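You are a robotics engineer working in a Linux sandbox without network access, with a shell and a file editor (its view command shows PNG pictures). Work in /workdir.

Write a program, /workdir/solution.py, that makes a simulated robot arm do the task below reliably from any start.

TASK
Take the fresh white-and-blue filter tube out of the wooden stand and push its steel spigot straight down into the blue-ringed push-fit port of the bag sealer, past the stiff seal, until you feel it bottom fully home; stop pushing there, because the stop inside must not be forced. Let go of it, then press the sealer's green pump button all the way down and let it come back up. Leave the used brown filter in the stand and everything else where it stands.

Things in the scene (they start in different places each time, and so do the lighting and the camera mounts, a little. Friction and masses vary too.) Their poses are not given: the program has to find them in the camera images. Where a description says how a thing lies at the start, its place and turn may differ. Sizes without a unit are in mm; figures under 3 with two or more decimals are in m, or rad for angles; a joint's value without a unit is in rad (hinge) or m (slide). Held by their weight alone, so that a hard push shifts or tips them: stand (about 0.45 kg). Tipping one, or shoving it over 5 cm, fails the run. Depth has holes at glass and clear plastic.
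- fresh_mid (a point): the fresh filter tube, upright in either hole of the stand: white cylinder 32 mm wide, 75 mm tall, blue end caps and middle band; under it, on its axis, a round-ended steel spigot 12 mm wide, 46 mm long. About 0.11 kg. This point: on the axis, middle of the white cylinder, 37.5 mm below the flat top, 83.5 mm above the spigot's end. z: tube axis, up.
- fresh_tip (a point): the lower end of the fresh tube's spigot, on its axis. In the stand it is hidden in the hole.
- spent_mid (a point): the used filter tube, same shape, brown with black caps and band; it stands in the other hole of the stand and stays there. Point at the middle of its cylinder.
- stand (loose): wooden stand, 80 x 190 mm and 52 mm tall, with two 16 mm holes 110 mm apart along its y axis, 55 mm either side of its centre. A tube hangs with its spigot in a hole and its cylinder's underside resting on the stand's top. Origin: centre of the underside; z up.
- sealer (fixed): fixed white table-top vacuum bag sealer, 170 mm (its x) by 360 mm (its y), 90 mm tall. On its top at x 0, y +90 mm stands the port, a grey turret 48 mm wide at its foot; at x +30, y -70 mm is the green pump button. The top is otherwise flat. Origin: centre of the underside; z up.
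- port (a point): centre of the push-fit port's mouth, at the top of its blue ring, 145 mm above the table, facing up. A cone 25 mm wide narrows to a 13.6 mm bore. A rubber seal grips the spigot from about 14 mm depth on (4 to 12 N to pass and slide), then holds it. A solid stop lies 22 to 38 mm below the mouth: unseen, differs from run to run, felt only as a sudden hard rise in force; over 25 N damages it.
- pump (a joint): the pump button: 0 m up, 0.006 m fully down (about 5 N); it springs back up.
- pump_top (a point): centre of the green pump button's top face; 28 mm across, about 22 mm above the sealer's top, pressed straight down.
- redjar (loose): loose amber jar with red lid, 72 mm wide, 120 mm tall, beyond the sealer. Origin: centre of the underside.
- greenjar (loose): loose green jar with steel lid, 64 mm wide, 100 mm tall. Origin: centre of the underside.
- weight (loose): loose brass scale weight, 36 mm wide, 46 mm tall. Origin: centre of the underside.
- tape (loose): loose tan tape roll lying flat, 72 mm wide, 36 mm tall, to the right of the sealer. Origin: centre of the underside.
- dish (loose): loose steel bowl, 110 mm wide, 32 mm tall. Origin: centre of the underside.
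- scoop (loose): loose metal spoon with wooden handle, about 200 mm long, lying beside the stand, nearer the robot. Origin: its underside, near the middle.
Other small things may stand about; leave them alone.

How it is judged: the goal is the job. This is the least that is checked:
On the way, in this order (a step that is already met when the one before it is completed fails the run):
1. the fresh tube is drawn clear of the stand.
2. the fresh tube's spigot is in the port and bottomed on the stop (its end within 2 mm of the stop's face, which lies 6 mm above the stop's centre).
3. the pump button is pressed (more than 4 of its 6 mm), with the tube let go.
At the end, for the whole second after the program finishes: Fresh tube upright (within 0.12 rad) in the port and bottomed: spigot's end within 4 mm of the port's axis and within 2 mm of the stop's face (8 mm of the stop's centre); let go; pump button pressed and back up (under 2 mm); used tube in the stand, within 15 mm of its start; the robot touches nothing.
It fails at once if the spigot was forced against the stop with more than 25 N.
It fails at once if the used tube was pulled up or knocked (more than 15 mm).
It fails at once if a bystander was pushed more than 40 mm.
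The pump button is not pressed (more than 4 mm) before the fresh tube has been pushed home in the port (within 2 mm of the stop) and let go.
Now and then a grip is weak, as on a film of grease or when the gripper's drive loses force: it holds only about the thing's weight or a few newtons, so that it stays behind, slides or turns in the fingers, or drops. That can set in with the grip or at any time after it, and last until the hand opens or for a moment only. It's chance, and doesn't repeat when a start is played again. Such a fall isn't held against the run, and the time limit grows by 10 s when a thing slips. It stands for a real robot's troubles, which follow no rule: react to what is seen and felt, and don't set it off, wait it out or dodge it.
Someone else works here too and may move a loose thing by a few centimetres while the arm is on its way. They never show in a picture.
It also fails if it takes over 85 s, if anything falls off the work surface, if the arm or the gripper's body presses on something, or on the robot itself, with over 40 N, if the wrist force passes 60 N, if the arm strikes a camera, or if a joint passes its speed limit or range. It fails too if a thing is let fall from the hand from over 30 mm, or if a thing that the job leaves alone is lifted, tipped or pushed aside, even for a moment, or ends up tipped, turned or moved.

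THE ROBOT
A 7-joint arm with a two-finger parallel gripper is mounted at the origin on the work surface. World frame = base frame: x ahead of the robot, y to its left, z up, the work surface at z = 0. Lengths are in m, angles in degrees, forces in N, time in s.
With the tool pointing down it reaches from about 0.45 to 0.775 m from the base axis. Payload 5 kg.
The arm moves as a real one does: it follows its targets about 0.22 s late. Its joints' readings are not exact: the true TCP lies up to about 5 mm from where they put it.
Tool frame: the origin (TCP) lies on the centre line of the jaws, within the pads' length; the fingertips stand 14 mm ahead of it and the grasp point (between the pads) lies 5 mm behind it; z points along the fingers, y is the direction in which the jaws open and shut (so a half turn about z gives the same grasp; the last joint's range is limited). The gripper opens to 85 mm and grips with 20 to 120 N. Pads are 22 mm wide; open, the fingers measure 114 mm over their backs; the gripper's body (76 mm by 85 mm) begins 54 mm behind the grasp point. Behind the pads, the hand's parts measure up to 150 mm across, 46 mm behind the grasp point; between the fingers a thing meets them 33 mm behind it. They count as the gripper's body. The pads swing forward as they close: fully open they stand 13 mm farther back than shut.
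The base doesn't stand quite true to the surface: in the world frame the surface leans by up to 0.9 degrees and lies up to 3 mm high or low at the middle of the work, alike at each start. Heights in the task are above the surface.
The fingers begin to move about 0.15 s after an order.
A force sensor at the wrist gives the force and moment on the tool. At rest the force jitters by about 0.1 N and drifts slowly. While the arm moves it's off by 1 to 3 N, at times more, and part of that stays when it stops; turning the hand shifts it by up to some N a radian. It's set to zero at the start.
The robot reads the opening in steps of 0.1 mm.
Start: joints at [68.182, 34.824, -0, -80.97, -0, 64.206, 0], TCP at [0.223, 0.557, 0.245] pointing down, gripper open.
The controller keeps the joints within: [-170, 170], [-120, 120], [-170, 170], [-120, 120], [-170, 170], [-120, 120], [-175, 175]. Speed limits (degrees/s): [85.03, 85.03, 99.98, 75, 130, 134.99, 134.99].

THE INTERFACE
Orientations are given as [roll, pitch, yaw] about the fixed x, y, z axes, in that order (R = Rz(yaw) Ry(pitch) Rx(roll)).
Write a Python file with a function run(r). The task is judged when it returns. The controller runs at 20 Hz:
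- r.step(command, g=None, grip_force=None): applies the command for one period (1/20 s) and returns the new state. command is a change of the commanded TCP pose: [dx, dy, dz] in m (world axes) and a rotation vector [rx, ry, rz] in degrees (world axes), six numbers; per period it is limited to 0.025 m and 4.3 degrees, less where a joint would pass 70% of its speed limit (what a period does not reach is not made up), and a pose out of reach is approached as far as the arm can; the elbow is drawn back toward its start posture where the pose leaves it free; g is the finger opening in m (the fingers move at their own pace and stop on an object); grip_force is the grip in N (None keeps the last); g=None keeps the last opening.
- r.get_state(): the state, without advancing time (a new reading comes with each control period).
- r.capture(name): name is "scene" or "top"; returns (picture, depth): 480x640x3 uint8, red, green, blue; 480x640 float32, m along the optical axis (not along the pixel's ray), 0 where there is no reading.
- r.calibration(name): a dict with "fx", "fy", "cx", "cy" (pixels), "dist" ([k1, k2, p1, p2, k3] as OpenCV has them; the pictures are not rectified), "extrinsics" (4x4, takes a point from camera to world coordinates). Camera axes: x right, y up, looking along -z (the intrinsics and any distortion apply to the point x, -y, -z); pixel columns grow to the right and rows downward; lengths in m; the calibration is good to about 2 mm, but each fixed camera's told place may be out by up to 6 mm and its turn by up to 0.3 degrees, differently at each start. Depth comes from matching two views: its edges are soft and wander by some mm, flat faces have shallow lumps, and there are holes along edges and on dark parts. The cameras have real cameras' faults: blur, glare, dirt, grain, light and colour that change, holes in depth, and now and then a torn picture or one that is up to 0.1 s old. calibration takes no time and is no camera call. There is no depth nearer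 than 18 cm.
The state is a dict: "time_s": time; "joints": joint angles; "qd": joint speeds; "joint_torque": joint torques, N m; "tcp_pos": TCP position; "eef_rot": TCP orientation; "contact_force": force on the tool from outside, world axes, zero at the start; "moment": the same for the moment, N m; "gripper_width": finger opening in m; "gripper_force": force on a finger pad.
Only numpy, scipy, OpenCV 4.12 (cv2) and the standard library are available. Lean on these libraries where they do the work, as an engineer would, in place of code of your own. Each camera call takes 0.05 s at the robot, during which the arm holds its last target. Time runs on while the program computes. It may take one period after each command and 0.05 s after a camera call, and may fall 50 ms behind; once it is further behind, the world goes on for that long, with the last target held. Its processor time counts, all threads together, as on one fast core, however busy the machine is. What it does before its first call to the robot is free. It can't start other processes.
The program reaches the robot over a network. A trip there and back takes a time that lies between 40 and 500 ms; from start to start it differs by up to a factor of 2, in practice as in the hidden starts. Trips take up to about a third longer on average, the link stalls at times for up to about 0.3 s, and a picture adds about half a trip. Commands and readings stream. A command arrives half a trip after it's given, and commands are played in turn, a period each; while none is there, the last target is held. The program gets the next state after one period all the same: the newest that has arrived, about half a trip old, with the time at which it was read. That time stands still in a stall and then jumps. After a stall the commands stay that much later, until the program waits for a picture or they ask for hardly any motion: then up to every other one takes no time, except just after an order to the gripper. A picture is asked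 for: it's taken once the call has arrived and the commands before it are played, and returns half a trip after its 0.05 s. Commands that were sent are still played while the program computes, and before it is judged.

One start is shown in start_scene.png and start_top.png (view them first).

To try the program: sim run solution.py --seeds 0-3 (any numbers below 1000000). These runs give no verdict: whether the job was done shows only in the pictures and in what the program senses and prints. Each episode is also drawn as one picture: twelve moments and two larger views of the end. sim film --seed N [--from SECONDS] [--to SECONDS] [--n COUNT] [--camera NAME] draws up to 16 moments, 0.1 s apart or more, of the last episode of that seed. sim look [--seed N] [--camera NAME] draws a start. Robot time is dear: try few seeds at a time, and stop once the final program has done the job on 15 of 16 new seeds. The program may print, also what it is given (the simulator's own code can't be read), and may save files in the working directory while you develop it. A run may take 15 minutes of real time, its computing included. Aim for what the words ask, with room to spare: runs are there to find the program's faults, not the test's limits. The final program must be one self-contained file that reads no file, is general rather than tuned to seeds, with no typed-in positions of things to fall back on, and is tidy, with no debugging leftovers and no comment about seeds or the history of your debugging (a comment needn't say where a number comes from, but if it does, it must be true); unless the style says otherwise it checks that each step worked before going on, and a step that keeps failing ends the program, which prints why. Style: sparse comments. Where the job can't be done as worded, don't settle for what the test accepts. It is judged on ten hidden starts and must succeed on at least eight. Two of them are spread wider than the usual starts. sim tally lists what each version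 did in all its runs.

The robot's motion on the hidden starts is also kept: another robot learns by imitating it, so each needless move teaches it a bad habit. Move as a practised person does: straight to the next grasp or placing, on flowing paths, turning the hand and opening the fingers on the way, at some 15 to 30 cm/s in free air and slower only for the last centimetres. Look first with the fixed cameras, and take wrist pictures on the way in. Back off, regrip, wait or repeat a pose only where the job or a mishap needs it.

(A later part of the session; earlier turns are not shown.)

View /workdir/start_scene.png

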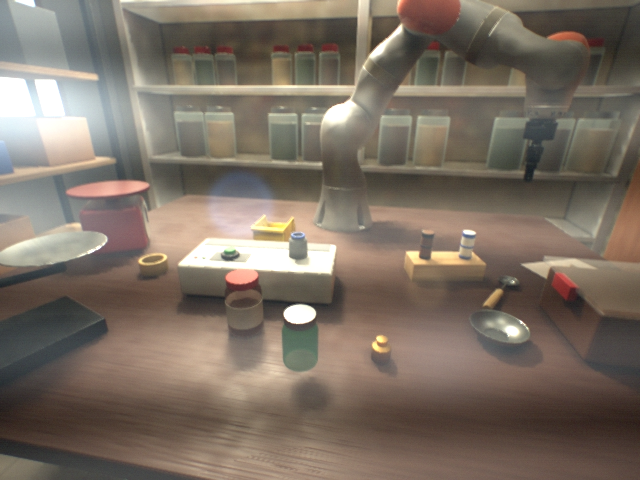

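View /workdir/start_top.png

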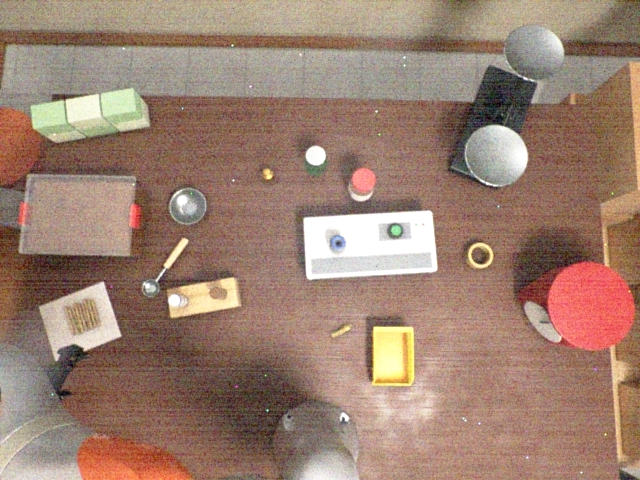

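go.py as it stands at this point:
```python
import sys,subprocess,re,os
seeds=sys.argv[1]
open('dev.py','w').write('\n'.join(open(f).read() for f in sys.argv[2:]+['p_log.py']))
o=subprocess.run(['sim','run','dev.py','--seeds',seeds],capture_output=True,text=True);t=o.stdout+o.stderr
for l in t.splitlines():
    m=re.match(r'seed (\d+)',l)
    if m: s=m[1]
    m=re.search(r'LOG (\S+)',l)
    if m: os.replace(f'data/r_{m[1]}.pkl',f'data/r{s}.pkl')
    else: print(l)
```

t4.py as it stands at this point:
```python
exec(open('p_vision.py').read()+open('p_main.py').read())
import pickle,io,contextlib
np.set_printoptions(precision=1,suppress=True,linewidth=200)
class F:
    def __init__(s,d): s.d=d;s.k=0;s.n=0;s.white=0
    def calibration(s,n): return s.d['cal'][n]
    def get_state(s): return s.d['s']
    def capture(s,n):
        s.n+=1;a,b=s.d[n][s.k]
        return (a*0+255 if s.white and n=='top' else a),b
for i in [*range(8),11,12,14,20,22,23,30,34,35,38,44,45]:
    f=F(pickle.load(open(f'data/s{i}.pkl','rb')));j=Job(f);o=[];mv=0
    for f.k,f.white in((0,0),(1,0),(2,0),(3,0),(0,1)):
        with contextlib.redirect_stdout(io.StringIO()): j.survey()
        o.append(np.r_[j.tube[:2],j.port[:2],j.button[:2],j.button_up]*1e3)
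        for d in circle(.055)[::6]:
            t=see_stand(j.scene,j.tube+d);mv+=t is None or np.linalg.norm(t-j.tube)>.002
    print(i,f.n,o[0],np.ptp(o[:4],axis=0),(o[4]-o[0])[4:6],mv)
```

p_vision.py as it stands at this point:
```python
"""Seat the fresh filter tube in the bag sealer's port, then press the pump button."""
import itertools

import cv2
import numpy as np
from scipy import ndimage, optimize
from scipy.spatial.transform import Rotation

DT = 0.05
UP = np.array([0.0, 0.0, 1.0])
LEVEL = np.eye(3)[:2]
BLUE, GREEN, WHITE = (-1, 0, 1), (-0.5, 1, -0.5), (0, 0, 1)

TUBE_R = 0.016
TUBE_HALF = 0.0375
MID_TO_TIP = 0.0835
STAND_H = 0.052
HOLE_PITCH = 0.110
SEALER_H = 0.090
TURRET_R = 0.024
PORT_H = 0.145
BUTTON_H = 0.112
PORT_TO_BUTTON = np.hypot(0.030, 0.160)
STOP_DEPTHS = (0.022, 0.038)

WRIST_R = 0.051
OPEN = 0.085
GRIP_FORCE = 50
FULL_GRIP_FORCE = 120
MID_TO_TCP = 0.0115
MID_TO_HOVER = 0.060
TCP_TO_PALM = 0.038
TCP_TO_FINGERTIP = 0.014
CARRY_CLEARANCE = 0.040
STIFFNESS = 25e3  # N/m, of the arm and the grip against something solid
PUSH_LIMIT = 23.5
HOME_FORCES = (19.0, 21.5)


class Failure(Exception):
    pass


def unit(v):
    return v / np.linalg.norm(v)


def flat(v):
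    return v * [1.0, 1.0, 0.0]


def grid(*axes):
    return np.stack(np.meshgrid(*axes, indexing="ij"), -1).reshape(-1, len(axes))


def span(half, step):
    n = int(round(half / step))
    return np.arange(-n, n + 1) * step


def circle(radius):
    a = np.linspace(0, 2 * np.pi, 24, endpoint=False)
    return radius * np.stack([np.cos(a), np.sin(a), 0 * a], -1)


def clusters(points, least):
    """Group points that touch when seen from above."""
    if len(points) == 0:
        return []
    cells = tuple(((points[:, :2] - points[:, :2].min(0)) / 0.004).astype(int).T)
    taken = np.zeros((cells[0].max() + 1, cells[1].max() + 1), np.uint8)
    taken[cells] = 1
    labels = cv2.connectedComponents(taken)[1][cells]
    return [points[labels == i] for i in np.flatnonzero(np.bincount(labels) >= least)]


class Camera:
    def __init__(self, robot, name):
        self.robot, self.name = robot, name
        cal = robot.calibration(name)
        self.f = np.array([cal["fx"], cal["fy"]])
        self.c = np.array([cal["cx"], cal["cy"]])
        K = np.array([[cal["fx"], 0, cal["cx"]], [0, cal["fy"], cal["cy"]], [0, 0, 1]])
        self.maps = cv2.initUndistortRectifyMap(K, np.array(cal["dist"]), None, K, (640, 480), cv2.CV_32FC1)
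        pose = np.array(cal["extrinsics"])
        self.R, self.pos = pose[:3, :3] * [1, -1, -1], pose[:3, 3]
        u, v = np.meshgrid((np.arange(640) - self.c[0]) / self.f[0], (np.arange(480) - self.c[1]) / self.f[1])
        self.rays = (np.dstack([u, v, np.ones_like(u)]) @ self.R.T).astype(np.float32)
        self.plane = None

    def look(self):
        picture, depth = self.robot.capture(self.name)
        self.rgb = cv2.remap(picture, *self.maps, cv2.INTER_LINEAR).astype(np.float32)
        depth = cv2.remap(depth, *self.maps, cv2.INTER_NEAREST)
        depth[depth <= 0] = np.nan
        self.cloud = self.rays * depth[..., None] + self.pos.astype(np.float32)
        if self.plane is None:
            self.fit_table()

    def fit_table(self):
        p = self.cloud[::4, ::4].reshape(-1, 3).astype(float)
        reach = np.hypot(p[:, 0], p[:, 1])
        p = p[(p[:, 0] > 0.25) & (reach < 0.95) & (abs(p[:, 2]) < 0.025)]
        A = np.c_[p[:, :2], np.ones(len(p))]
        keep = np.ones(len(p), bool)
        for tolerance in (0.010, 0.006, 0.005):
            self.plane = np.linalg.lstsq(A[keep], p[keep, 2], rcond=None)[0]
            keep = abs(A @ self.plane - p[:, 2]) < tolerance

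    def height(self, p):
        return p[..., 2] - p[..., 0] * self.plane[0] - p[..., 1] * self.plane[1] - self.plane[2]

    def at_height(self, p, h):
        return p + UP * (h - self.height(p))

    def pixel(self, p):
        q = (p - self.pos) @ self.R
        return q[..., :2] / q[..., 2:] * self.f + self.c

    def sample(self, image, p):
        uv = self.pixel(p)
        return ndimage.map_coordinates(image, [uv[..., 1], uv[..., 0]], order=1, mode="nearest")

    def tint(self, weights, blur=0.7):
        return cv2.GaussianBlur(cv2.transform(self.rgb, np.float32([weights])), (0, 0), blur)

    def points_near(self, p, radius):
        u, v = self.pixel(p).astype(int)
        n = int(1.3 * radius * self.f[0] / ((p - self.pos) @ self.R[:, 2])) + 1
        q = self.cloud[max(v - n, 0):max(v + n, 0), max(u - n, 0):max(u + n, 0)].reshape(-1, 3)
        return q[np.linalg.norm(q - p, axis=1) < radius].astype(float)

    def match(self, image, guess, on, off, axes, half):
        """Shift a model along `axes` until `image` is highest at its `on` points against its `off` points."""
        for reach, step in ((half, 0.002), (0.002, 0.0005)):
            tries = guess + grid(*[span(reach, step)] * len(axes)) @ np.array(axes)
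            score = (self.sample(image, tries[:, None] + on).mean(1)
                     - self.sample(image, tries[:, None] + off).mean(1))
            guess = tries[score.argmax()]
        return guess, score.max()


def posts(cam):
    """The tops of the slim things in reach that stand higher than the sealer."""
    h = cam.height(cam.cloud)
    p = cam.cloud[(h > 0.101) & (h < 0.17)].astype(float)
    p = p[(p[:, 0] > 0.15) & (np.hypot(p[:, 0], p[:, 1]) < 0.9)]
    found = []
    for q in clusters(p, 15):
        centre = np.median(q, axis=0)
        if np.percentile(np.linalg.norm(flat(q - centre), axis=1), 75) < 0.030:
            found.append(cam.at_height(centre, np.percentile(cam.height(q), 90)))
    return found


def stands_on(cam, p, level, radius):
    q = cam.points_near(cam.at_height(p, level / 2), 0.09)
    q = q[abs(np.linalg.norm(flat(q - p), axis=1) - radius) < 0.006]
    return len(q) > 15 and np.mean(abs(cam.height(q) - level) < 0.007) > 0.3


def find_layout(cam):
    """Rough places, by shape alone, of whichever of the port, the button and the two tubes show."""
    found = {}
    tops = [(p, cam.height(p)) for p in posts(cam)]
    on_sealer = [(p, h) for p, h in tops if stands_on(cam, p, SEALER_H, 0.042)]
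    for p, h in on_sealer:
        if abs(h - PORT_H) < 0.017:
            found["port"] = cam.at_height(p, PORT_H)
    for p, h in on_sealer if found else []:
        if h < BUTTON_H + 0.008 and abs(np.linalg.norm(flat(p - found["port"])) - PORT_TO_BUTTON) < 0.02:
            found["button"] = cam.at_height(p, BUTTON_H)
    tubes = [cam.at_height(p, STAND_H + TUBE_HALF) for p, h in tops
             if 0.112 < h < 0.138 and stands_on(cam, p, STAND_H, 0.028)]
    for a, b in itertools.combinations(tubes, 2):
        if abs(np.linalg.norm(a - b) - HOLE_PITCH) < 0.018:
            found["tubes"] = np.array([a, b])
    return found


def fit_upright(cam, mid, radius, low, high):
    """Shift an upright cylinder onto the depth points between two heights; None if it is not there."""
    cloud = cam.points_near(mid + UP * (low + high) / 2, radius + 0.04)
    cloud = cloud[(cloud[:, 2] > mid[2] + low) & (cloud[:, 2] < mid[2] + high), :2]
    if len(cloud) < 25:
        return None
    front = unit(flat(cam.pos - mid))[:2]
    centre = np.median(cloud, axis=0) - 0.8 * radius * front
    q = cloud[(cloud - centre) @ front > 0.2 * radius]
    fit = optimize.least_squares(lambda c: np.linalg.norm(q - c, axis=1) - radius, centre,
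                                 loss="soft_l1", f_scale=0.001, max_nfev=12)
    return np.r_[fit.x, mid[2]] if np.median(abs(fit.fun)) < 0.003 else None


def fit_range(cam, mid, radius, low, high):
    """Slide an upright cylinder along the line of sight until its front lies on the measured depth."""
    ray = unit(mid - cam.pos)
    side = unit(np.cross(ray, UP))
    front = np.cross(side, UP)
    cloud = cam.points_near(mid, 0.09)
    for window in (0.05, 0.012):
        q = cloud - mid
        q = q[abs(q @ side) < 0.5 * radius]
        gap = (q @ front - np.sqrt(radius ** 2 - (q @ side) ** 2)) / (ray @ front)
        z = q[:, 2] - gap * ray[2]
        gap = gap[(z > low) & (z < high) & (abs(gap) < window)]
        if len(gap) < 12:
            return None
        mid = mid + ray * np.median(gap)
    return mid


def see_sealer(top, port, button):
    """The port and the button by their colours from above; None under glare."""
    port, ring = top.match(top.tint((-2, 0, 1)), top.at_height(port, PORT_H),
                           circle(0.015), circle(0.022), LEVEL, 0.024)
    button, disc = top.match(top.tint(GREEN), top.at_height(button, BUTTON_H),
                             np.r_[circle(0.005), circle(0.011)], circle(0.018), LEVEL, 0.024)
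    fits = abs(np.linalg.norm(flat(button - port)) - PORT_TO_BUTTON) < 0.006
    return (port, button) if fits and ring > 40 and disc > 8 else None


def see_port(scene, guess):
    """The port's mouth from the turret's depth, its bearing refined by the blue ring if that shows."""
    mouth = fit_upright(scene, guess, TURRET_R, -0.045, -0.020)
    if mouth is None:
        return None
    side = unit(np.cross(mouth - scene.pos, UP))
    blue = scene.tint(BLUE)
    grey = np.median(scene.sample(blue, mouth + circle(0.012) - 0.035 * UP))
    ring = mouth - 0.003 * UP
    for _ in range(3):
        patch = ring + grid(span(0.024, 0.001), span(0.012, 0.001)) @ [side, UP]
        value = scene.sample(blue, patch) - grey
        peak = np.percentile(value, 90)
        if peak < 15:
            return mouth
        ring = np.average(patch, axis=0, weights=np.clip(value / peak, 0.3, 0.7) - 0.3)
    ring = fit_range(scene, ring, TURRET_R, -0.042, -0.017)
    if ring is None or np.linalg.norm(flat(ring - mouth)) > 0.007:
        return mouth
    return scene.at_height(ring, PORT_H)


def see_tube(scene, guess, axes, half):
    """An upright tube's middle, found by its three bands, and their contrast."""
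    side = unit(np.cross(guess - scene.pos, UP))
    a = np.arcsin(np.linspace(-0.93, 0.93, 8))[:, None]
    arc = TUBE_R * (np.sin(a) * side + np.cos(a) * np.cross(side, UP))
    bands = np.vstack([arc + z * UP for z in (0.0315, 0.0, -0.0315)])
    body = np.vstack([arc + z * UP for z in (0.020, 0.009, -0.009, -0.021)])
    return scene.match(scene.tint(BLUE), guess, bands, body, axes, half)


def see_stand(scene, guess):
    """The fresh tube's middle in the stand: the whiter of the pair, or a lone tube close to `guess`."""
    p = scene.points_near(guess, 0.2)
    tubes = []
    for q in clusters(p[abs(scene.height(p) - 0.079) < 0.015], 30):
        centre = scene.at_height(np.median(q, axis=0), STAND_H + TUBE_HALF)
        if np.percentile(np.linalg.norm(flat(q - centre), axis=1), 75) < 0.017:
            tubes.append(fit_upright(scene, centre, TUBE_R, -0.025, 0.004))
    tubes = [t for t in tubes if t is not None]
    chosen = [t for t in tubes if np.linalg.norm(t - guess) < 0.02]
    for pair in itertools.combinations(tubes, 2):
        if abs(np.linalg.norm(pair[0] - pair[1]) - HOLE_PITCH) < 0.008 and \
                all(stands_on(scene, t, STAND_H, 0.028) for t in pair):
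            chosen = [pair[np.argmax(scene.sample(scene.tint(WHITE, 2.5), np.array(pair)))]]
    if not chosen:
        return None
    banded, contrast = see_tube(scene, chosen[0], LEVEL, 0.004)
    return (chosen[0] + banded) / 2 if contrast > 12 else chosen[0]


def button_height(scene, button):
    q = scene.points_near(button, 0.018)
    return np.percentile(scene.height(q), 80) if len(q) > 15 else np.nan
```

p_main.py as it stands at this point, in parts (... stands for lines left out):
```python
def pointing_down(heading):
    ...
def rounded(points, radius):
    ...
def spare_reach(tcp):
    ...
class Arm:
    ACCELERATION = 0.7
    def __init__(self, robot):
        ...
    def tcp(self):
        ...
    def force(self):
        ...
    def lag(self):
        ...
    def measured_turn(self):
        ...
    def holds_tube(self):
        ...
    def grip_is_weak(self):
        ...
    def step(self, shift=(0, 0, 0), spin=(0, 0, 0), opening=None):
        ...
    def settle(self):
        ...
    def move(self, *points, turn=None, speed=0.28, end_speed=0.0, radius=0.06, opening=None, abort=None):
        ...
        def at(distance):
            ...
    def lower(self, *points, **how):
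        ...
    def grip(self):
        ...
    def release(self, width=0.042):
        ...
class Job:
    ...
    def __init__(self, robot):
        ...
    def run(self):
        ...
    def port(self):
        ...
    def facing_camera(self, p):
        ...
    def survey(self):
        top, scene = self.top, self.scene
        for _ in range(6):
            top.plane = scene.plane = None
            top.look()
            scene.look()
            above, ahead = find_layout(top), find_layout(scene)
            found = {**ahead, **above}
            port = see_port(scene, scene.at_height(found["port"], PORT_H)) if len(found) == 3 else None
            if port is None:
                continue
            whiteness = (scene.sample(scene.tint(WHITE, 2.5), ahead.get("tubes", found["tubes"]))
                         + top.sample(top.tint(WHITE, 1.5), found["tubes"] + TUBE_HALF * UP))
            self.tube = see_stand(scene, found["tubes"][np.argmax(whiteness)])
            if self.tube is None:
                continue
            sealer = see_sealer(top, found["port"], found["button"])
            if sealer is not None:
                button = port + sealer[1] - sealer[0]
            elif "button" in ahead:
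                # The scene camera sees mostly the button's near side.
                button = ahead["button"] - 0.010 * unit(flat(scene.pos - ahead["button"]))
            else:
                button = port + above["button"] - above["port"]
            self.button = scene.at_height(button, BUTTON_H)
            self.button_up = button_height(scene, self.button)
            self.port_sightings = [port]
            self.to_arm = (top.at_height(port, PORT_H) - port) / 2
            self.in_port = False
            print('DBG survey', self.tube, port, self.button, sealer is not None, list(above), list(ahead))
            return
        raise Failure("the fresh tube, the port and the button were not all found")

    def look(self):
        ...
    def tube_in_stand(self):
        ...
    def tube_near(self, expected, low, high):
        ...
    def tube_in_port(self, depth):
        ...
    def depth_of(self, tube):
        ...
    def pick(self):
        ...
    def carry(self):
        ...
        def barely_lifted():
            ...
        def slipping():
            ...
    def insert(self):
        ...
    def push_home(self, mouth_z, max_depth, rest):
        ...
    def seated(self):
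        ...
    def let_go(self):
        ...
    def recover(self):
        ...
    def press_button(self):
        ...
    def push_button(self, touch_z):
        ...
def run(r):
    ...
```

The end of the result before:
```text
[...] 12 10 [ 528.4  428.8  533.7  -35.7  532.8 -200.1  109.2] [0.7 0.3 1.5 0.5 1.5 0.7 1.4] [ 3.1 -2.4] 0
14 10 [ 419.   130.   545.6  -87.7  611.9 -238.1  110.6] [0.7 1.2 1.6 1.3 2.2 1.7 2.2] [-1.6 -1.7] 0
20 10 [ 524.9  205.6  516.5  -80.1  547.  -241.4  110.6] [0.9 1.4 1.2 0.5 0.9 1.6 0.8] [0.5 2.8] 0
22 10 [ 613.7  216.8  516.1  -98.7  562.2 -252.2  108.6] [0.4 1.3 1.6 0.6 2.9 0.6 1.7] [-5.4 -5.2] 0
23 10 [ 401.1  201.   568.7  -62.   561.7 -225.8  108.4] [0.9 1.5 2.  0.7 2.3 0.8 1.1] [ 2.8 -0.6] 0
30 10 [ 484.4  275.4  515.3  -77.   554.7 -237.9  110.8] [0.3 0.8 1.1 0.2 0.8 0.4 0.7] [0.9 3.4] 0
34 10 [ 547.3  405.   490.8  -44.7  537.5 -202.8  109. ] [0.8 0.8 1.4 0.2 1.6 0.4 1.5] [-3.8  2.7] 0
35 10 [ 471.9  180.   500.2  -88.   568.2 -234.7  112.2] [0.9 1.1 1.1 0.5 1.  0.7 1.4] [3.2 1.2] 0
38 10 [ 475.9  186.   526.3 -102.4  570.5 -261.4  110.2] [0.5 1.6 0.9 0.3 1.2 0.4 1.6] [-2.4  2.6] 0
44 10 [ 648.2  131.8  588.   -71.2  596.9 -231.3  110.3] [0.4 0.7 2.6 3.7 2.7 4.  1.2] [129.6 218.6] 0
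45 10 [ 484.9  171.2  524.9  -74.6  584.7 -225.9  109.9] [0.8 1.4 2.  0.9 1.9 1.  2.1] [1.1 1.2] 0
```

```bash
cd /workdir; python3 - <<'E'
s=open('p_vision.py').read()
def R(a,b):
    global s
    assert s.count(a)==1,a
    s=s.replace(a,b)
R('''def stands_on(cam, p, level, radius):
''','''def stands_on(cam, p, level, radius):
    """Whether a surface at height `level` runs most of the way round `p`."""
''')
R('''    q = q[abs(np.linalg.norm(flat(q - p), axis=1) - radius) < 0.006]
    return len(q) > 15 and np.mean(abs(cam.height(q) - level) < 0.007) > 0.3
''','''    q = flat(q[abs(cam.height(q) - level) < 0.006] - p)
    q = q[abs(np.linalg.norm(q, axis=1) - radius) < 0.008]
    sectors = np.histogram(np.arctan2(q[:, 1], q[:, 0]), 12, (-np.pi, np.pi))[0]
    return np.count_nonzero(sectors) >= 6
''')
R("level / 2), 0.09)","level), 0.06)")
open('p_vision.py','w').write(s)
E
cat >> t4.py <<'E'
    for f.k in range(4):
        j.top.look();j.scene.look();a,b=find_layout(j.top),find_layout(j.scene)
        if len(a)<3 or len(b)<3: print('   miss',list(a),list(b))
        elif max(np.linalg.norm(a[k]-b[k]) for k in('port','button'))>.03: print('   differ')
E
python3 t4.py | cut -c1-8,60-
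```

```text
0 10 [ 56 1.8 0.9 0.5 0.8 0.5 1.9] [-1.8 -2.2] 0
1 10 [ 63 0.8 1.4 0.3 1.3 0.3 2.6] [ 1.2 -1.7] 0
2 10 [ 49 1.4 1.8 0.7 2.3 1.5 2.4] [2.8 1.5] 0
3 10 [ 55 0.7 0.4 0.6 0.4 0.5 1. ] [ 1.5 -3.1] 0
4 10 [ 51 0.6 1.2 0.5 0.6 0.7 2.2] [ 5.3 -1.2] 0
5 10 [ 68 1.5 0.4 0.5 0.3 0.7 1.4] [ 2.1 -3.8] 0
6 10 [ 4  1.1 1.8 0.8 2.7 1.4 1.7] [0.7 0.2] 0
7 10 [ 63 0.3 0.5 0.1 0.4 0.8 1.1] [-0.4 -1.3] 0
11 10 [ .7 0.6 0.6 0.6 1.2 3.5 3.4] [0. 0.] 0
12 10 [ .7 0.3 1.5 0.5 1.5 0.7 1.4] [ 3.1 -2.4] 0
14 10 [ .7 1.2 1.6 1.3 2.2 1.7 2.2] [-1.6 -1.7] 0
20 10 [ .9 1.4 1.2 0.5 0.9 1.6 0.8] [0.5 2.8] 0
22 10 [ .4 1.3 1.6 0.6 2.9 0.6 1.7] [-5.4 -5.2] 0
23 10 [ .9 1.5 2.  0.7 2.3 0.8 1.1] [ 2.8 -0.6] 0
30 10 [ .3 0.8 1.1 0.2 0.8 0.4 0.7] [0.9 3.4] 0
   diffe
   diffe
   diffe
   diffe
34 10 [ .8 0.8 1.4 0.2 1.6 0.4 1.5] [-3.8  2.7] 0
35 10 [ .9 1.1 1.1 0.5 1.  0.7 1.4] [3.2 1.2] 0
38 10 [ .5 1.6 0.9 0.3 1.2 0.4 1.6] [-2.4  2.6] 0
44 10 [ .4 0.7 2.6 3.7 2.7 4.  1.2] [129.6 218.6] 0
   diffe
   diffe
   diffe
45 10 [ .8 1.4 2.  0.9 1.9 1.  2.1] [1.1 1.2] 0
```

```bash
cd /workdir; cat > t5.py <<'E'
exec(open('t4.py').read().split('for i in')[0])
for i in (30,44):
    f=F(pickle.load(open(f'data/s{i}.pkl','rb')));j=Job(f)
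    for c in(j.top,j.scene):
        c.look();print(i,c.name,{k:v*1e3 for k,v in find_layout(c).items()})
        for p in posts(c):
            q=c.points_near(c.at_height(p,.09),.06);q=q[abs(np.linalg.norm(flat(q-p),axis=1)-.042)<.008]
            print('   ',p*1e3,stands_on(c,p,.09,.042),len(q),np.percentile(c.height(q),[10,50,90])*1e3 if len(q) else 0)
E
python3 t5.py
```

```text
30 top {'port': array([505.8, -82. , 135.6]), 'button': array([ 545.7, -242.4,  103. ]), 'tubes': array([[453.5, 165.3,  79.4],
       [473.6, 266. ,  79.4]])}
    [453.5 165.3 117.8] False 234 [47.3 52.3 56.8]
    [473.6 266.  117.5] False 236 [47.6 53.4 58. ]
    [505.8 -82.  131.1] True 570 [87.4 91.3 94.5]
    [ 545.7 -242.4  102.8] True 568 [87.6 91.1 94.2]
    [611.5 504.2 112.1] False 66 [51.2 75.5 92. ]
    [ 729.2 -151.5  116.5] False 12 [101.3 107.  113.8]
    [771.6   6.1  97.9] False 16 [52.6 61.9 69.4]
30 scene {'port': array([534.1, -72.4, 148.6]), 'button': array([ 564.4, -229.7,  116.5]), 'tubes': array([[474.6, 166.6,  91.6],
       [495.8, 271.6,  91.3]])}
    [474.6 166.6 126.5] False 132 [47.1 51.  52.5]
    [495.8 271.6 127.6] False 157 [46.5 51.1 53.9]
    [534.1 -72.4 143.8] True 262 [88.1 89.6 92.4]
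    [ 564.4 -229.7  116.3] True 423 [71.1 89.2 92.3]
    [633.8 504.3 121.6] False 288 [51.8 74.7 99.9]
    [ 753.  -139.7  125.6] False 60 [ 50.4 114.6 118.8]
    [778.6  -7.  106.8] True 208 [86.6 94.7 99.7]
    [785.6  19.9 106.8] False 66 [ 89.9  98.4 100.3]
44 top {'port': array([586.8, -71.4, 141.9]), 'button': array([ 594.8, -229. ,  108.8]), 'tubes': array([[611.7, 236. ,  87. ],
       [643.7, 130.6,  87.1]])}
    [586.8 -71.4 137.8] True 531 [87.9 91.4 95.5]
    [ 594.8 -229.   110.6] True 552 [86.5 91.6 96.4]
    [622.4 504.8 117.2] False 46 [49.1 65.6 89.8]
    [611.7 236.  127.4] False 211 [47.9 52.4 58.6]
    [643.7 130.6 124.8] False 178 [46.4 51.6 57.2]
    [750.8 -10.3 104.1] False 14 [50.2 59.7 65.3]
    [ 782.6 -105.6  120.8] False 42 [ 44.7  78.9 101. ]
44 scene {'port': array([605.1, -67.2, 147. ]), 'button': array([736.1,  -9.7, 115.7]), 'tubes': array([[625.9, 233.9,  92.1],
       [661.2, 132.5,  92.5]])}
    [ 432.9 -712.4  152.1] False 0 0
    [605.1 -67.2 141.9] True 298 [87.5 89.8 92. ]
    [ 605.1 -229.   112.9] True 430 [63.1 87.7 90.7]
    [637.  498.7 122.9] False 309 [52.8 72.9 99.1]
    [625.9 233.9 128.5] False 200 [46.8 50.9 53.3]
    [661.2 132.5 129.8] False 222 [46.1 51.1 53.6]
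    [721.6 529.9 107.5] False 239 [49.  68.  94.5]
    [736.1  -9.7 105.7] True 253 [84.2 91.8 97.7]
    [ 800.6 -102.   125.1] False 64 [ 60.  117.7 119.8]
```

```bash
cd /workdir; cat > ed.py <<'E'
class Ed:
    def __init__(s,f): s.f=f;s.s=open(f).read()
    def R(s,a,b):
        assert s.s.count(a)==1,a
        s.s=s.s.replace(a,b);open(s.f,'w').write(s.s)
    def B(s,a,b,new):
        i=s.s.index(a);j=s.s.index(b,i) if b else len(s.s)
        s.s=s.s[:i]+new+s.s[j:];open(s.f,'w').write(s.s)
v=Ed('p_vision.py');m=Ed('p_main.py')
E
python3 - <<'E'
from ed import *
v.B('    found = {}\n','    for a, b in itertools','''
    def centred(p, radius, h):
        return cam.at_height(p - 0.8 * radius * flat(unit(cam.pos - p)), h)

    found = {}
    tops = [(p, cam.height(p)) for p in posts(cam)]
    on_sealer = [(p, h) for p, h in tops if stands_on(cam, p, SEALER_H, 0.042)]
    ports = [centred(p, TURRET_R, PORT_H) for p, h in on_sealer if abs(h - PORT_H) < 0.017]
    buttons = [centred(p, BUTTON_R, BUTTON_H) for p, h in on_sealer if h < BUTTON_H + 0.008]
    for port in ports:
        found["port"] = port
        for button in buttons:
            way = flat(button - port)
            beyond = button + 0.4 * way
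            if abs(np.linalg.norm(way) - PORT_TO_BUTTON) < 0.015 and stands_on(cam, beyond, SEALER_H, 0.025):
                found["button"] = button
    tubes = [centred(p, TUBE_R, STAND_H + TUBE_HALF) for p, h in tops
             if 0.112 < h < 0.138 and stands_on(cam, p, STAND_H, 0.028)]
''')
v.R("BUTTON_H = 0.112\n","BUTTON_R = 0.014\nBUTTON_H = 0.112\n")
m.B("                # The scene camera sees mostly","            else:",'                button = ahead["button"]\n')
m.R("found = {**ahead, **above}","found = {**above, **ahead}")
m.B("            whiteness = (","            self.tube = see_stand","            whiteness = scene.sample(scene.tint(WHITE, 2.5), found[\"tubes\"])\n")
m.R('see_sealer(top, found["port"], found["button"])','see_sealer(top, above.get("port", port), above.get("button", found["button"]))')
E
python3 t4.py | cut -c1-40,60-; python3 go.py 11-18 p_vision.py p_main.py > o.txt; grep -v -e drawn o.txt
```

```text
0 10 [ 586.9  241.2  569.  -101.7  551. 6 1.8 0.9 0.5 0.9 0.6 1.8] [-1.8 -2.5] 0
1 10 [ 618.8  245.9  518.   -38.1  588.73 0.8 1.4 0.3 1.8 0.3 2.6] [ 0.5 -1.7] 0
2 10 [ 482.   283.6  562.7 -101.7  548.39 1.4 1.8 0.7 1.8 1.5 2.4] [1.7 1.4] 0
3 10 [ 550.   341.3  575.  -109.4  595.95 0.7 0.4 0.6 0.9 0.5 1. ] [ 1.1 -3.6] 0
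4 10 [ 521.8  220.5  519.3  -34.9  534.61 0.6 1.2 0.5 1.1 0.7 2.1] [ 5. -1.] 0
5 10 [ 670.   221.1  520.2 -102.7  589.18 1.5 0.4 0.5 0.8 0.7 1.5] [ 2.4 -3.9] 0
6 10 [ 486.    92.7  553.9  -89.1  569.8  1.1 1.8 0.8 2.3 1.5 1.7] [1.  0.5] 0
7 10 [ 627.1  188.1  560.4  -37.5  566.63 0.3 0.5 0.1 0.9 0.3 1.1] [-0.6 -1.7] 0
11 10 [ 426.6  367.3  533.1  -81.4  517..7 0.6 0.6 0.6 1.2 3.5 3.4] [0. 0.] 0
12 10 [ 528.4  428.8  533.7  -35.7  532..7 0.3 1.5 0.5 2.  0.9 1.4] [ 2.7 -2.8] 0
14 10 [ 419.   130.   545.6  -87.7  611..7 1.2 1.6 1.3 1.9 1.7 2.1] [-1.7 -1.6] 0
20 10 [ 524.9  205.6  516.5  -80.1  546..9 1.4 1.2 0.5 1.  1.  0.9] [0.5 2.9] 0
22 10 [ 613.7  216.8  516.1  -98.7  561..4 1.3 1.6 0.6 2.4 0.9 1.7] [-5.4 -5.6] 0
23 10 [ 401.1  201.   568.7  -62.   561..9 1.5 2.  0.7 2.3 1.2 1.1] [ 2.6 -0.3] 0
30 10 [ 484.4  275.4  515.3  -77.   554..3 0.8 1.1 0.2 1.3 0.4 0.7] [0.4 3.2] 0
34 10 [ 547.3  405.   490.8  -44.7  537..8 0.8 1.4 0.2 1.6 0.3 1.6] [-4.   2.6] 0
35 10 [ 471.9  180.   500.2  -88.   568..9 1.1 1.1 0.5 1.4 0.4 1.3] [2.8 1.5] 0
38 10 [ 475.9  186.   526.3 -102.4  570..5 1.6 0.9 0.3 1.2 0.8 1.7] [-2.7  2.1] 0
44 10 [ 648.2  131.8  588.   -71.2  596..4 0.7 2.6 3.7 2.2 3.9 1.2] [-0.2 -3.5] 0
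45 10 [ 484.9  171.2  524.9  -74.6  584..8 1.4 2.  0.9 2.4 1.4 2.1] [1.2 0.8] 0
seed 11: ran (31.44 s)
  peaks (forces smoothed over 0.04 s; joint_speed as a share of its limit): {'wrist_N': 21.6, 'joint_speed': 0.32}
  printed:
    DBG survey [0.4266 0.3673 0.091 ] [ 0.5331 -0.0814  0.1481] [ 0.5178 -0.2433  0.1154] False ['port', 'button', 'tubes'] ['port', 'button', 'tubes']
    DBG hand True [0.0032 0.0024 0.0012]
    DBG standing [-0.0006  0.0002 -0.    ]
    DBG hand True [0.003  0.0044 0.0012]
    DBG standing [-0.0005  0.0004 -0.    ]
    DBG hand True [-0.0003 -0.001   0.0012]
    DBG near (array([ 0.0014,  0.0048, -0.0019]), array([-0.0001, -0.0003,  0.    ])) 93.127945
    DBG in_hand [-0.0017 -0.0011 -0.0133] ports [0.0009 0.0003 0.    ] 7.8333
    DBG home t 23.0 depth 39.1 onset 16.0 peak 22.4 seal 10.7/15.1 lag 6 side [1.9304 2.5091] yield [-0.0006 -0.0025]
    DBG hand True [-0.0007 -0.0002  0.0012]
    DBG near (array([ 0.0002, -0.0005,  0.0006]), array([ 0.0001, -0.0004,  0.    ])) 56.07594
    DBG seated 0.03849606655798868
    DBG button -0.007454510609568893 4.121603610434195 -0.3365374637423982 29.0667
    DBG hand True [-0.0016 -0.0023  0.0012]
    DBG near (array([ 0.0004, -0.0004,  0.0007]), array([ 0.0006, -0.0014,  0.    ])) 63.528183
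    DBG seated 0.038424519646460015
    DBG button up -0.000730684862214101
    Done: the tube is home and the pump button was pressed.
seed 12: ran (26.47 s, 0.06 s of it while the program computed)
  peaks (forces smoothed over 0.04 s; joint_speed as a share of its limit): {'wrist_N': 22.01, 'joint_speed': 0.38}
  printed:
    DBG survey [0.5284 0.4288 0.0835] [ 0.5337 -0.0357  0.1409] [ 0.5329 -0.1998  0.1086] True ['port', 'button', 'tubes'] ['port', 'button', 'tubes']
    DBG hand True [ 0.0036 -0.0043  0.0029]
    DBG standing [-0.0003  0.0008 -0.    ]
    DBG hand True [ 0.0028 -0.003   0.0029]
    DBG standing [-0.0003 -0.0003 -0.    ]
    DBG hand True [ 0.0033 -0.0062  0.0029]
    DBG near (array([-0.0011,  0.0015,  0.0013]), array([-0.0004, -0.0001,  0.    ])) 68.41709
    DBG in_hand [-0.0008 -0.002  -0.0101] ports [0.0013 0.0002 0.    ] 8.4417
    DBG home t 18.4 depth 27.7 onset 15.0 peak 22.5 seal 10.7/12.4 lag 7 side [2.4637 2.2973] yield [ 0.0009 -0.0005]
    DBG hand True [ 0.0027 -0.0053  0.0029]
    DBG near (array([ 0.0004, -0.0001,  0.0004]), array([-0.0002,  0.    ,  0.    ])) 66.76349
    DBG seated 0.027371695853351002
    DBG button -0.0023553892176224472 3.9227883743053407 -0.29516939623236477 23.975
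    DBG hand True [ 0.0019 -0.0059  0.0029]
    DBG near (array([-0.0003, -0.0003,  0.0001]), array([ 0.0001, -0.0001,  0.    ])) 68.682556
    DBG seated 0.02762859692223793
    DBG button up 0.0006553067842480498
    Done: the tube is home and the pump button was pressed.
seed 13: ran (27.87 s, 0.06 s of it while the program computed)
  peaks (forces smoothed over 0.04 s; joint_speed as a share of its limit): {'wrist_N': 21.93, 'joint_speed': 0.37}
  printed:
    DBG survey [0.4466 0.2627 0.087 ] [ 0.5267 -0.0542  0.144 ] [ 0.5956 -0.1982  0.1121] True ['port', 'button', 'tubes'] ['port', 'button', 'tubes']
    DBG hand True [ 0.0105 -0.003   0.0021]
    DBG standing [-0.0002  0.001  -0.    ]
    DBG hand True [ 0.0106 -0.0031  0.0021]
    DBG standing [-0.0004 -0.0002 -0.    ]
    DBG hand True [ 0.009  -0.0042  0.0021]
    DBG near (array([0.0016, 0.0025, 0.0015]), array([ 0.0007, -0.0022,  0.    ])) 76.94537
    DBG in_hand [ 0.0004  0.0004 -0.01  ] ports [0.0014 0.0005 0.    ] 7.7833
    DBG home t 19.7 depth 31.2 onset 13.9 peak 22.3 seal 9.7/14.8 lag 7 side [1.5093 1.5238] yield [-0.0008 -0.0009]
    DBG hand True [ 0.0088 -0.0032  0.0021]
    DBG near (array([-0.0011,  0.0002, -0.0001]), array([ 0.001 , -0.0029,  0.    ])) 68.98583
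    DBG seated 0.031325454612856934
    DBG button -0.00429012590800866 3.4434144337608674 0.016688153877044785 25.3667
    DBG hand True [ 0.0075 -0.0048  0.0021]
    DBG near (array([-0.0013,  0.0001, -0.0007]), array([ 0.0017, -0.0039,  0.    ])) 72.30856
    DBG seated 0.03188367699642139
    DBG button up 0.0015085479073614905
    Done: the tube is home and the pump button was pressed.
seed 14: ran (24.95 s, 0.07 s of it while the program computed)
  peaks (forces smoothed over 0.04 s; joint_speed as a share of its limit): {'wrist_N': 21.06, 'joint_speed': 0.42}
  printed:
    DBG survey [0.419  0.13   0.0904] [ 0.5456 -0.0877  0.1463] [ 0.6117 -0.2384  0.1135] True ['port', 'button', 'tubes'] ['port', 'button', 'tubes']
    DBG hand True [ 0.0016 -0.0012 -0.0006]
    DBG standing [-0.0001 -0.0007 -0.    ]
    DBG hand True [ 0.0006 -0.0018 -0.0006]
    DBG standing [0.0006 0.0003 0.    ]
    DBG hand True [ 0.0002 -0.0046 -0.0006]
    DBG near (array([-0.0009,  0.0021, -0.0025]), array([-0.0001,  0.0001,  0.    ])) 90.77579
    DBG in_hand [-0.0012 -0.001  -0.014 ] ports [0.0013 0.0003 0.    ] 7.8667
    DBG home t 16.9 depth 27.3 onset 15.7 peak 21.9 seal 8.0/11.3 lag 7 side [2.06   4.7096] yield [ 0.0005 -0.0023]
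    DBG hand True [-0.0006 -0.0031 -0.0006]
    DBG near (array([-0.0001, -0.0016,  0.0006]), array([0.0001, 0.0008, 0.    ])) 62.862694
    DBG seated 0.02668835802686656
    DBG button -0.0028089863651640096 4.232061409553693 -0.6518988351608002 22.425
    DBG hand True [-0.0011 -0.0043 -0.0006]
    DBG near (array([ 0.0014, -0.0009,  0.0006]), array([-0.0006,  0.0018,  0.    ])) 65.01175
    DBG seated 0.026678348376246802
    DBG button up -0.0009728264065760467
    Done: the tube is home and the pump button was pressed.
seed 15: ran (26.26 s, 0.06 s of it while the program computed)
  peaks (forces smoothed over 0.04 s; joint_speed as a share of its limit): {'wrist_N': 21.22, 'joint_speed': 0.28}
  printed:
    DBG survey [0.6023 0.2063 0.0901] [ 0.577  -0.0494  0.1446] [ 0.5636 -0.2113  0.111 ] True ['port', 'button', 'tubes'] ['port', 'button', 'tubes']
    DBG hand True [ 0.0024 -0.0018  0.0043]
    DBG standing [0.     0.0006 0.    ]
    DBG hand True [ 0.0025 -0.0008  0.0043]
    DBG standing [-0.0003 -0.0002 -0.    ]
    DBG hand True [ 0.0017 -0.0019  0.0043]
    DBG near (array([-0.0006,  0.0019, -0.0025]), array([0.0002, 0.0008, 0.    ])) 68.62944
    DBG in_hand [-0.0014  0.0007 -0.014 ] ports [0.0014 0.0003 0.    ] 7.9833
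    DBG home t 17.7 depth 28.1 onset 16.3 peak 21.5 seal 8.6/13.4 lag 7 side [1.164  3.1266] yield [ 0.0008 -0.0017]
    DBG hand True [ 0.0018 -0.0017  0.0043]
    DBG near (array([ 0.0011, -0.0023,  0.0008]), array([-0.0006, -0.0006,  0.    ])) 53.15639
    DBG seated 0.027339969810844883
    DBG button -0.005714531757049543 4.438635056935274 -0.3328121573945069 23.7417
    DBG hand True [ 0.0015 -0.003   0.0043]
    DBG near (array([ 0.0008, -0.0018,  0.0007]), array([0.0002, 0.0001, 0.    ])) 61.806072
    DBG seated 0.027397958634056807
    DBG button up 0.00014006489149612222
    Done: the tube is home and the pump button was pressed.
seed 16: ran (26.22 s, 0.05 s of it while the program computed)
  peaks (forces smoothed over 0.04 s; joint_speed as a share of its limit): {'wrist_N': 20.46, 'joint_speed': 0.39}
  printed:
    DBG survey [0.6629 0.2188 0.0893] [ 0.555  -0.0791  0.1434] [ 0.5703 -0.2435  0.1102] True ['port', 'button', 'tubes'] ['port', 'button', 'tubes']
    DBG hand True [-0.0035 -0.0052  0.0005]
    DBG standing [-0.0002  0.0012 -0.    ]
    DBG hand True [-0.004  -0.0053  0.0005]
    DBG standing [-0.0001 -0.0009  0.    ]
    DBG hand True [-0.006  -0.0062  0.0005]
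    DBG near (array([ 0.0006,  0.0026, -0.0027]), array([ 0.0002, -0.0011,  0.    ])) 44.506584
    DBG in_hand [-0.0014  0.0012 -0.0142] ports [0.0003 0.0003 0.    ] 8.5417
    DBG home t 17.8 depth 26.4 onset 16.1 peak 20.7 seal 7.5/11.7 lag 8 side [2.8295 4.6698] yield [0.0008 0.0002]
    DBG hand True [-0.0042 -0.008   0.0005]
    DBG near (array([0.0018, 0.0011, 0.001 ]), array([ 0.0004, -0.0018,  0.    ])) 39.996555
    DBG seated 0.02539434339112548
    DBG button -0.0010370239164899653 3.8559872953186987 -0.2414380918756484 23.6583
    DBG hand True [-0.0057 -0.0084  0.0005]
    DBG near (array([0.0017, 0.0013, 0.001 ]), array([ 0.0002, -0.0004,  0.    ])) 39.120728
    DBG seated 0.02542199562282929
    DBG button up 1.0651459718194478e-05
    Done: the tube is home and the pump button was pressed.
seed 17: ran (27.92 s, 0.11 s of it while the program computed)
  peaks (forces smoothed over 0.04 s; joint_speed as a share of its limit): {'wrist_N': 21.42, 'joint_speed': 0.3}
  printed:
    DBG survey [0.5542 0.3734 0.0922] [ 0.5786 -0.1046  0.1487] [ 0.5949 -0.2638  0.1162] True ['port', 'button', 'tubes'] ['port', 'button', 'tubes']
    DBG hand True [-0.0016 -0.0005 -0.0006]
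    DBG standing [ 0.    -0.001  0.   ]
    DBG hand True [-0.0022 -0.     -0.0006]
    DBG standing [0.0006 0.0005 0.    ]
    DBG hand True [-0.0062 -0.0055 -0.0006]
    DBG near (array([ 0.0017,  0.0054, -0.0017]), array([-0.0003, -0.0004,  0.    ])) 73.15079
    DBG in_hand [-0.0023 -0.0007 -0.0132] ports [0.001  0.0001 0.    ] 8.0
    DBG home t 19.6 depth 33.5 onset 17.1 peak 21.5 seal 9.9/11.6 lag 6 side [1.5501 2.7416] yield [-0.0004 -0.0019]
    DBG hand True [-0.0064 -0.0042 -0.0006]
    DBG near (array([ 0.0013, -0.0014,  0.0008]), array([-0.0003,  0.0007,  0.    ])) 64.0868
    DBG seated 0.03274474439254757
    DBG button -0.005647514671006548 4.249367266658624 -0.32198537863285903 25.5083
    DBG hand True [-0.0074 -0.0061 -0.0006]
    DBG near (array([ 0.0018, -0.0015,  0.0009]), array([-0.0006,  0.0029,  0.    ])) 58.340263
    DBG seated 0.03262687121807942
    DBG button up -0.0003859577358163585
    Done: the tube is home and the pump button was pressed.
seed 18: ran (24.43 s, 0.05 s of it while the program computed)
  peaks (forces smoothed over 0.04 s; joint_speed as a share of its limit): {'wrist_N': 21.1, 'joint_speed': 0.44}
  printed:
    DBG survey [0.4123 0.109  0.0832] [ 0.547  -0.0573  0.1398] [ 0.5255 -0.213   0.1065] True ['port', 'button', 'tubes'] ['port', 'button', 'tubes']
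    DBG hand True [ 0.0046 -0.0043 -0.0001]
    DBG standing [ 0.0008 -0.0008  0.    ]
    DBG hand True [ 0.0041 -0.0049 -0.0001]
    DBG standing [-0.0007  0.0002 -0.    ]
    DBG hand True [ 0.0037 -0.0048 -0.0001]
    DBG near (array([-0.0011,  0.001 ,  0.0004]), array([ 0.0003, -0.001 ,  0.    ])) 87.996826
    DBG in_hand [-0.001   0.0003 -0.0111] ports [0.0014 0.0003 0.    ] 7.4917
    DBG home t 17.3 depth 27.0 onset 13.3 peak 21.7 seal 9.1/11.6 lag 7 side [2.6345 3.6823] yield [0.0015 0.0008]
    DBG hand True [ 0.0039 -0.0046 -0.0001]
    DBG near (array([ 0.001 ,  0.0003, -0.0002]), array([ 0.0004, -0.0013,  0.    ])) 52.146397
    DBG seated 0.027193040997689794
    DBG button 0.0028040839633883263 3.763112889064969 -0.16798703339798302 22.0833
    DBG hand True [ 0.0033 -0.0036 -0.0001]
    DBG near (array([ 0.0011,  0.0003, -0.0002]), array([ 0.0004, -0.0014,  0.    ])) 63.359196
    DBG seated 0.027160408910063077
    DBG button up 0.00010501794963953259
    Done: the tube is home and the pump button was pressed.
8 run
```

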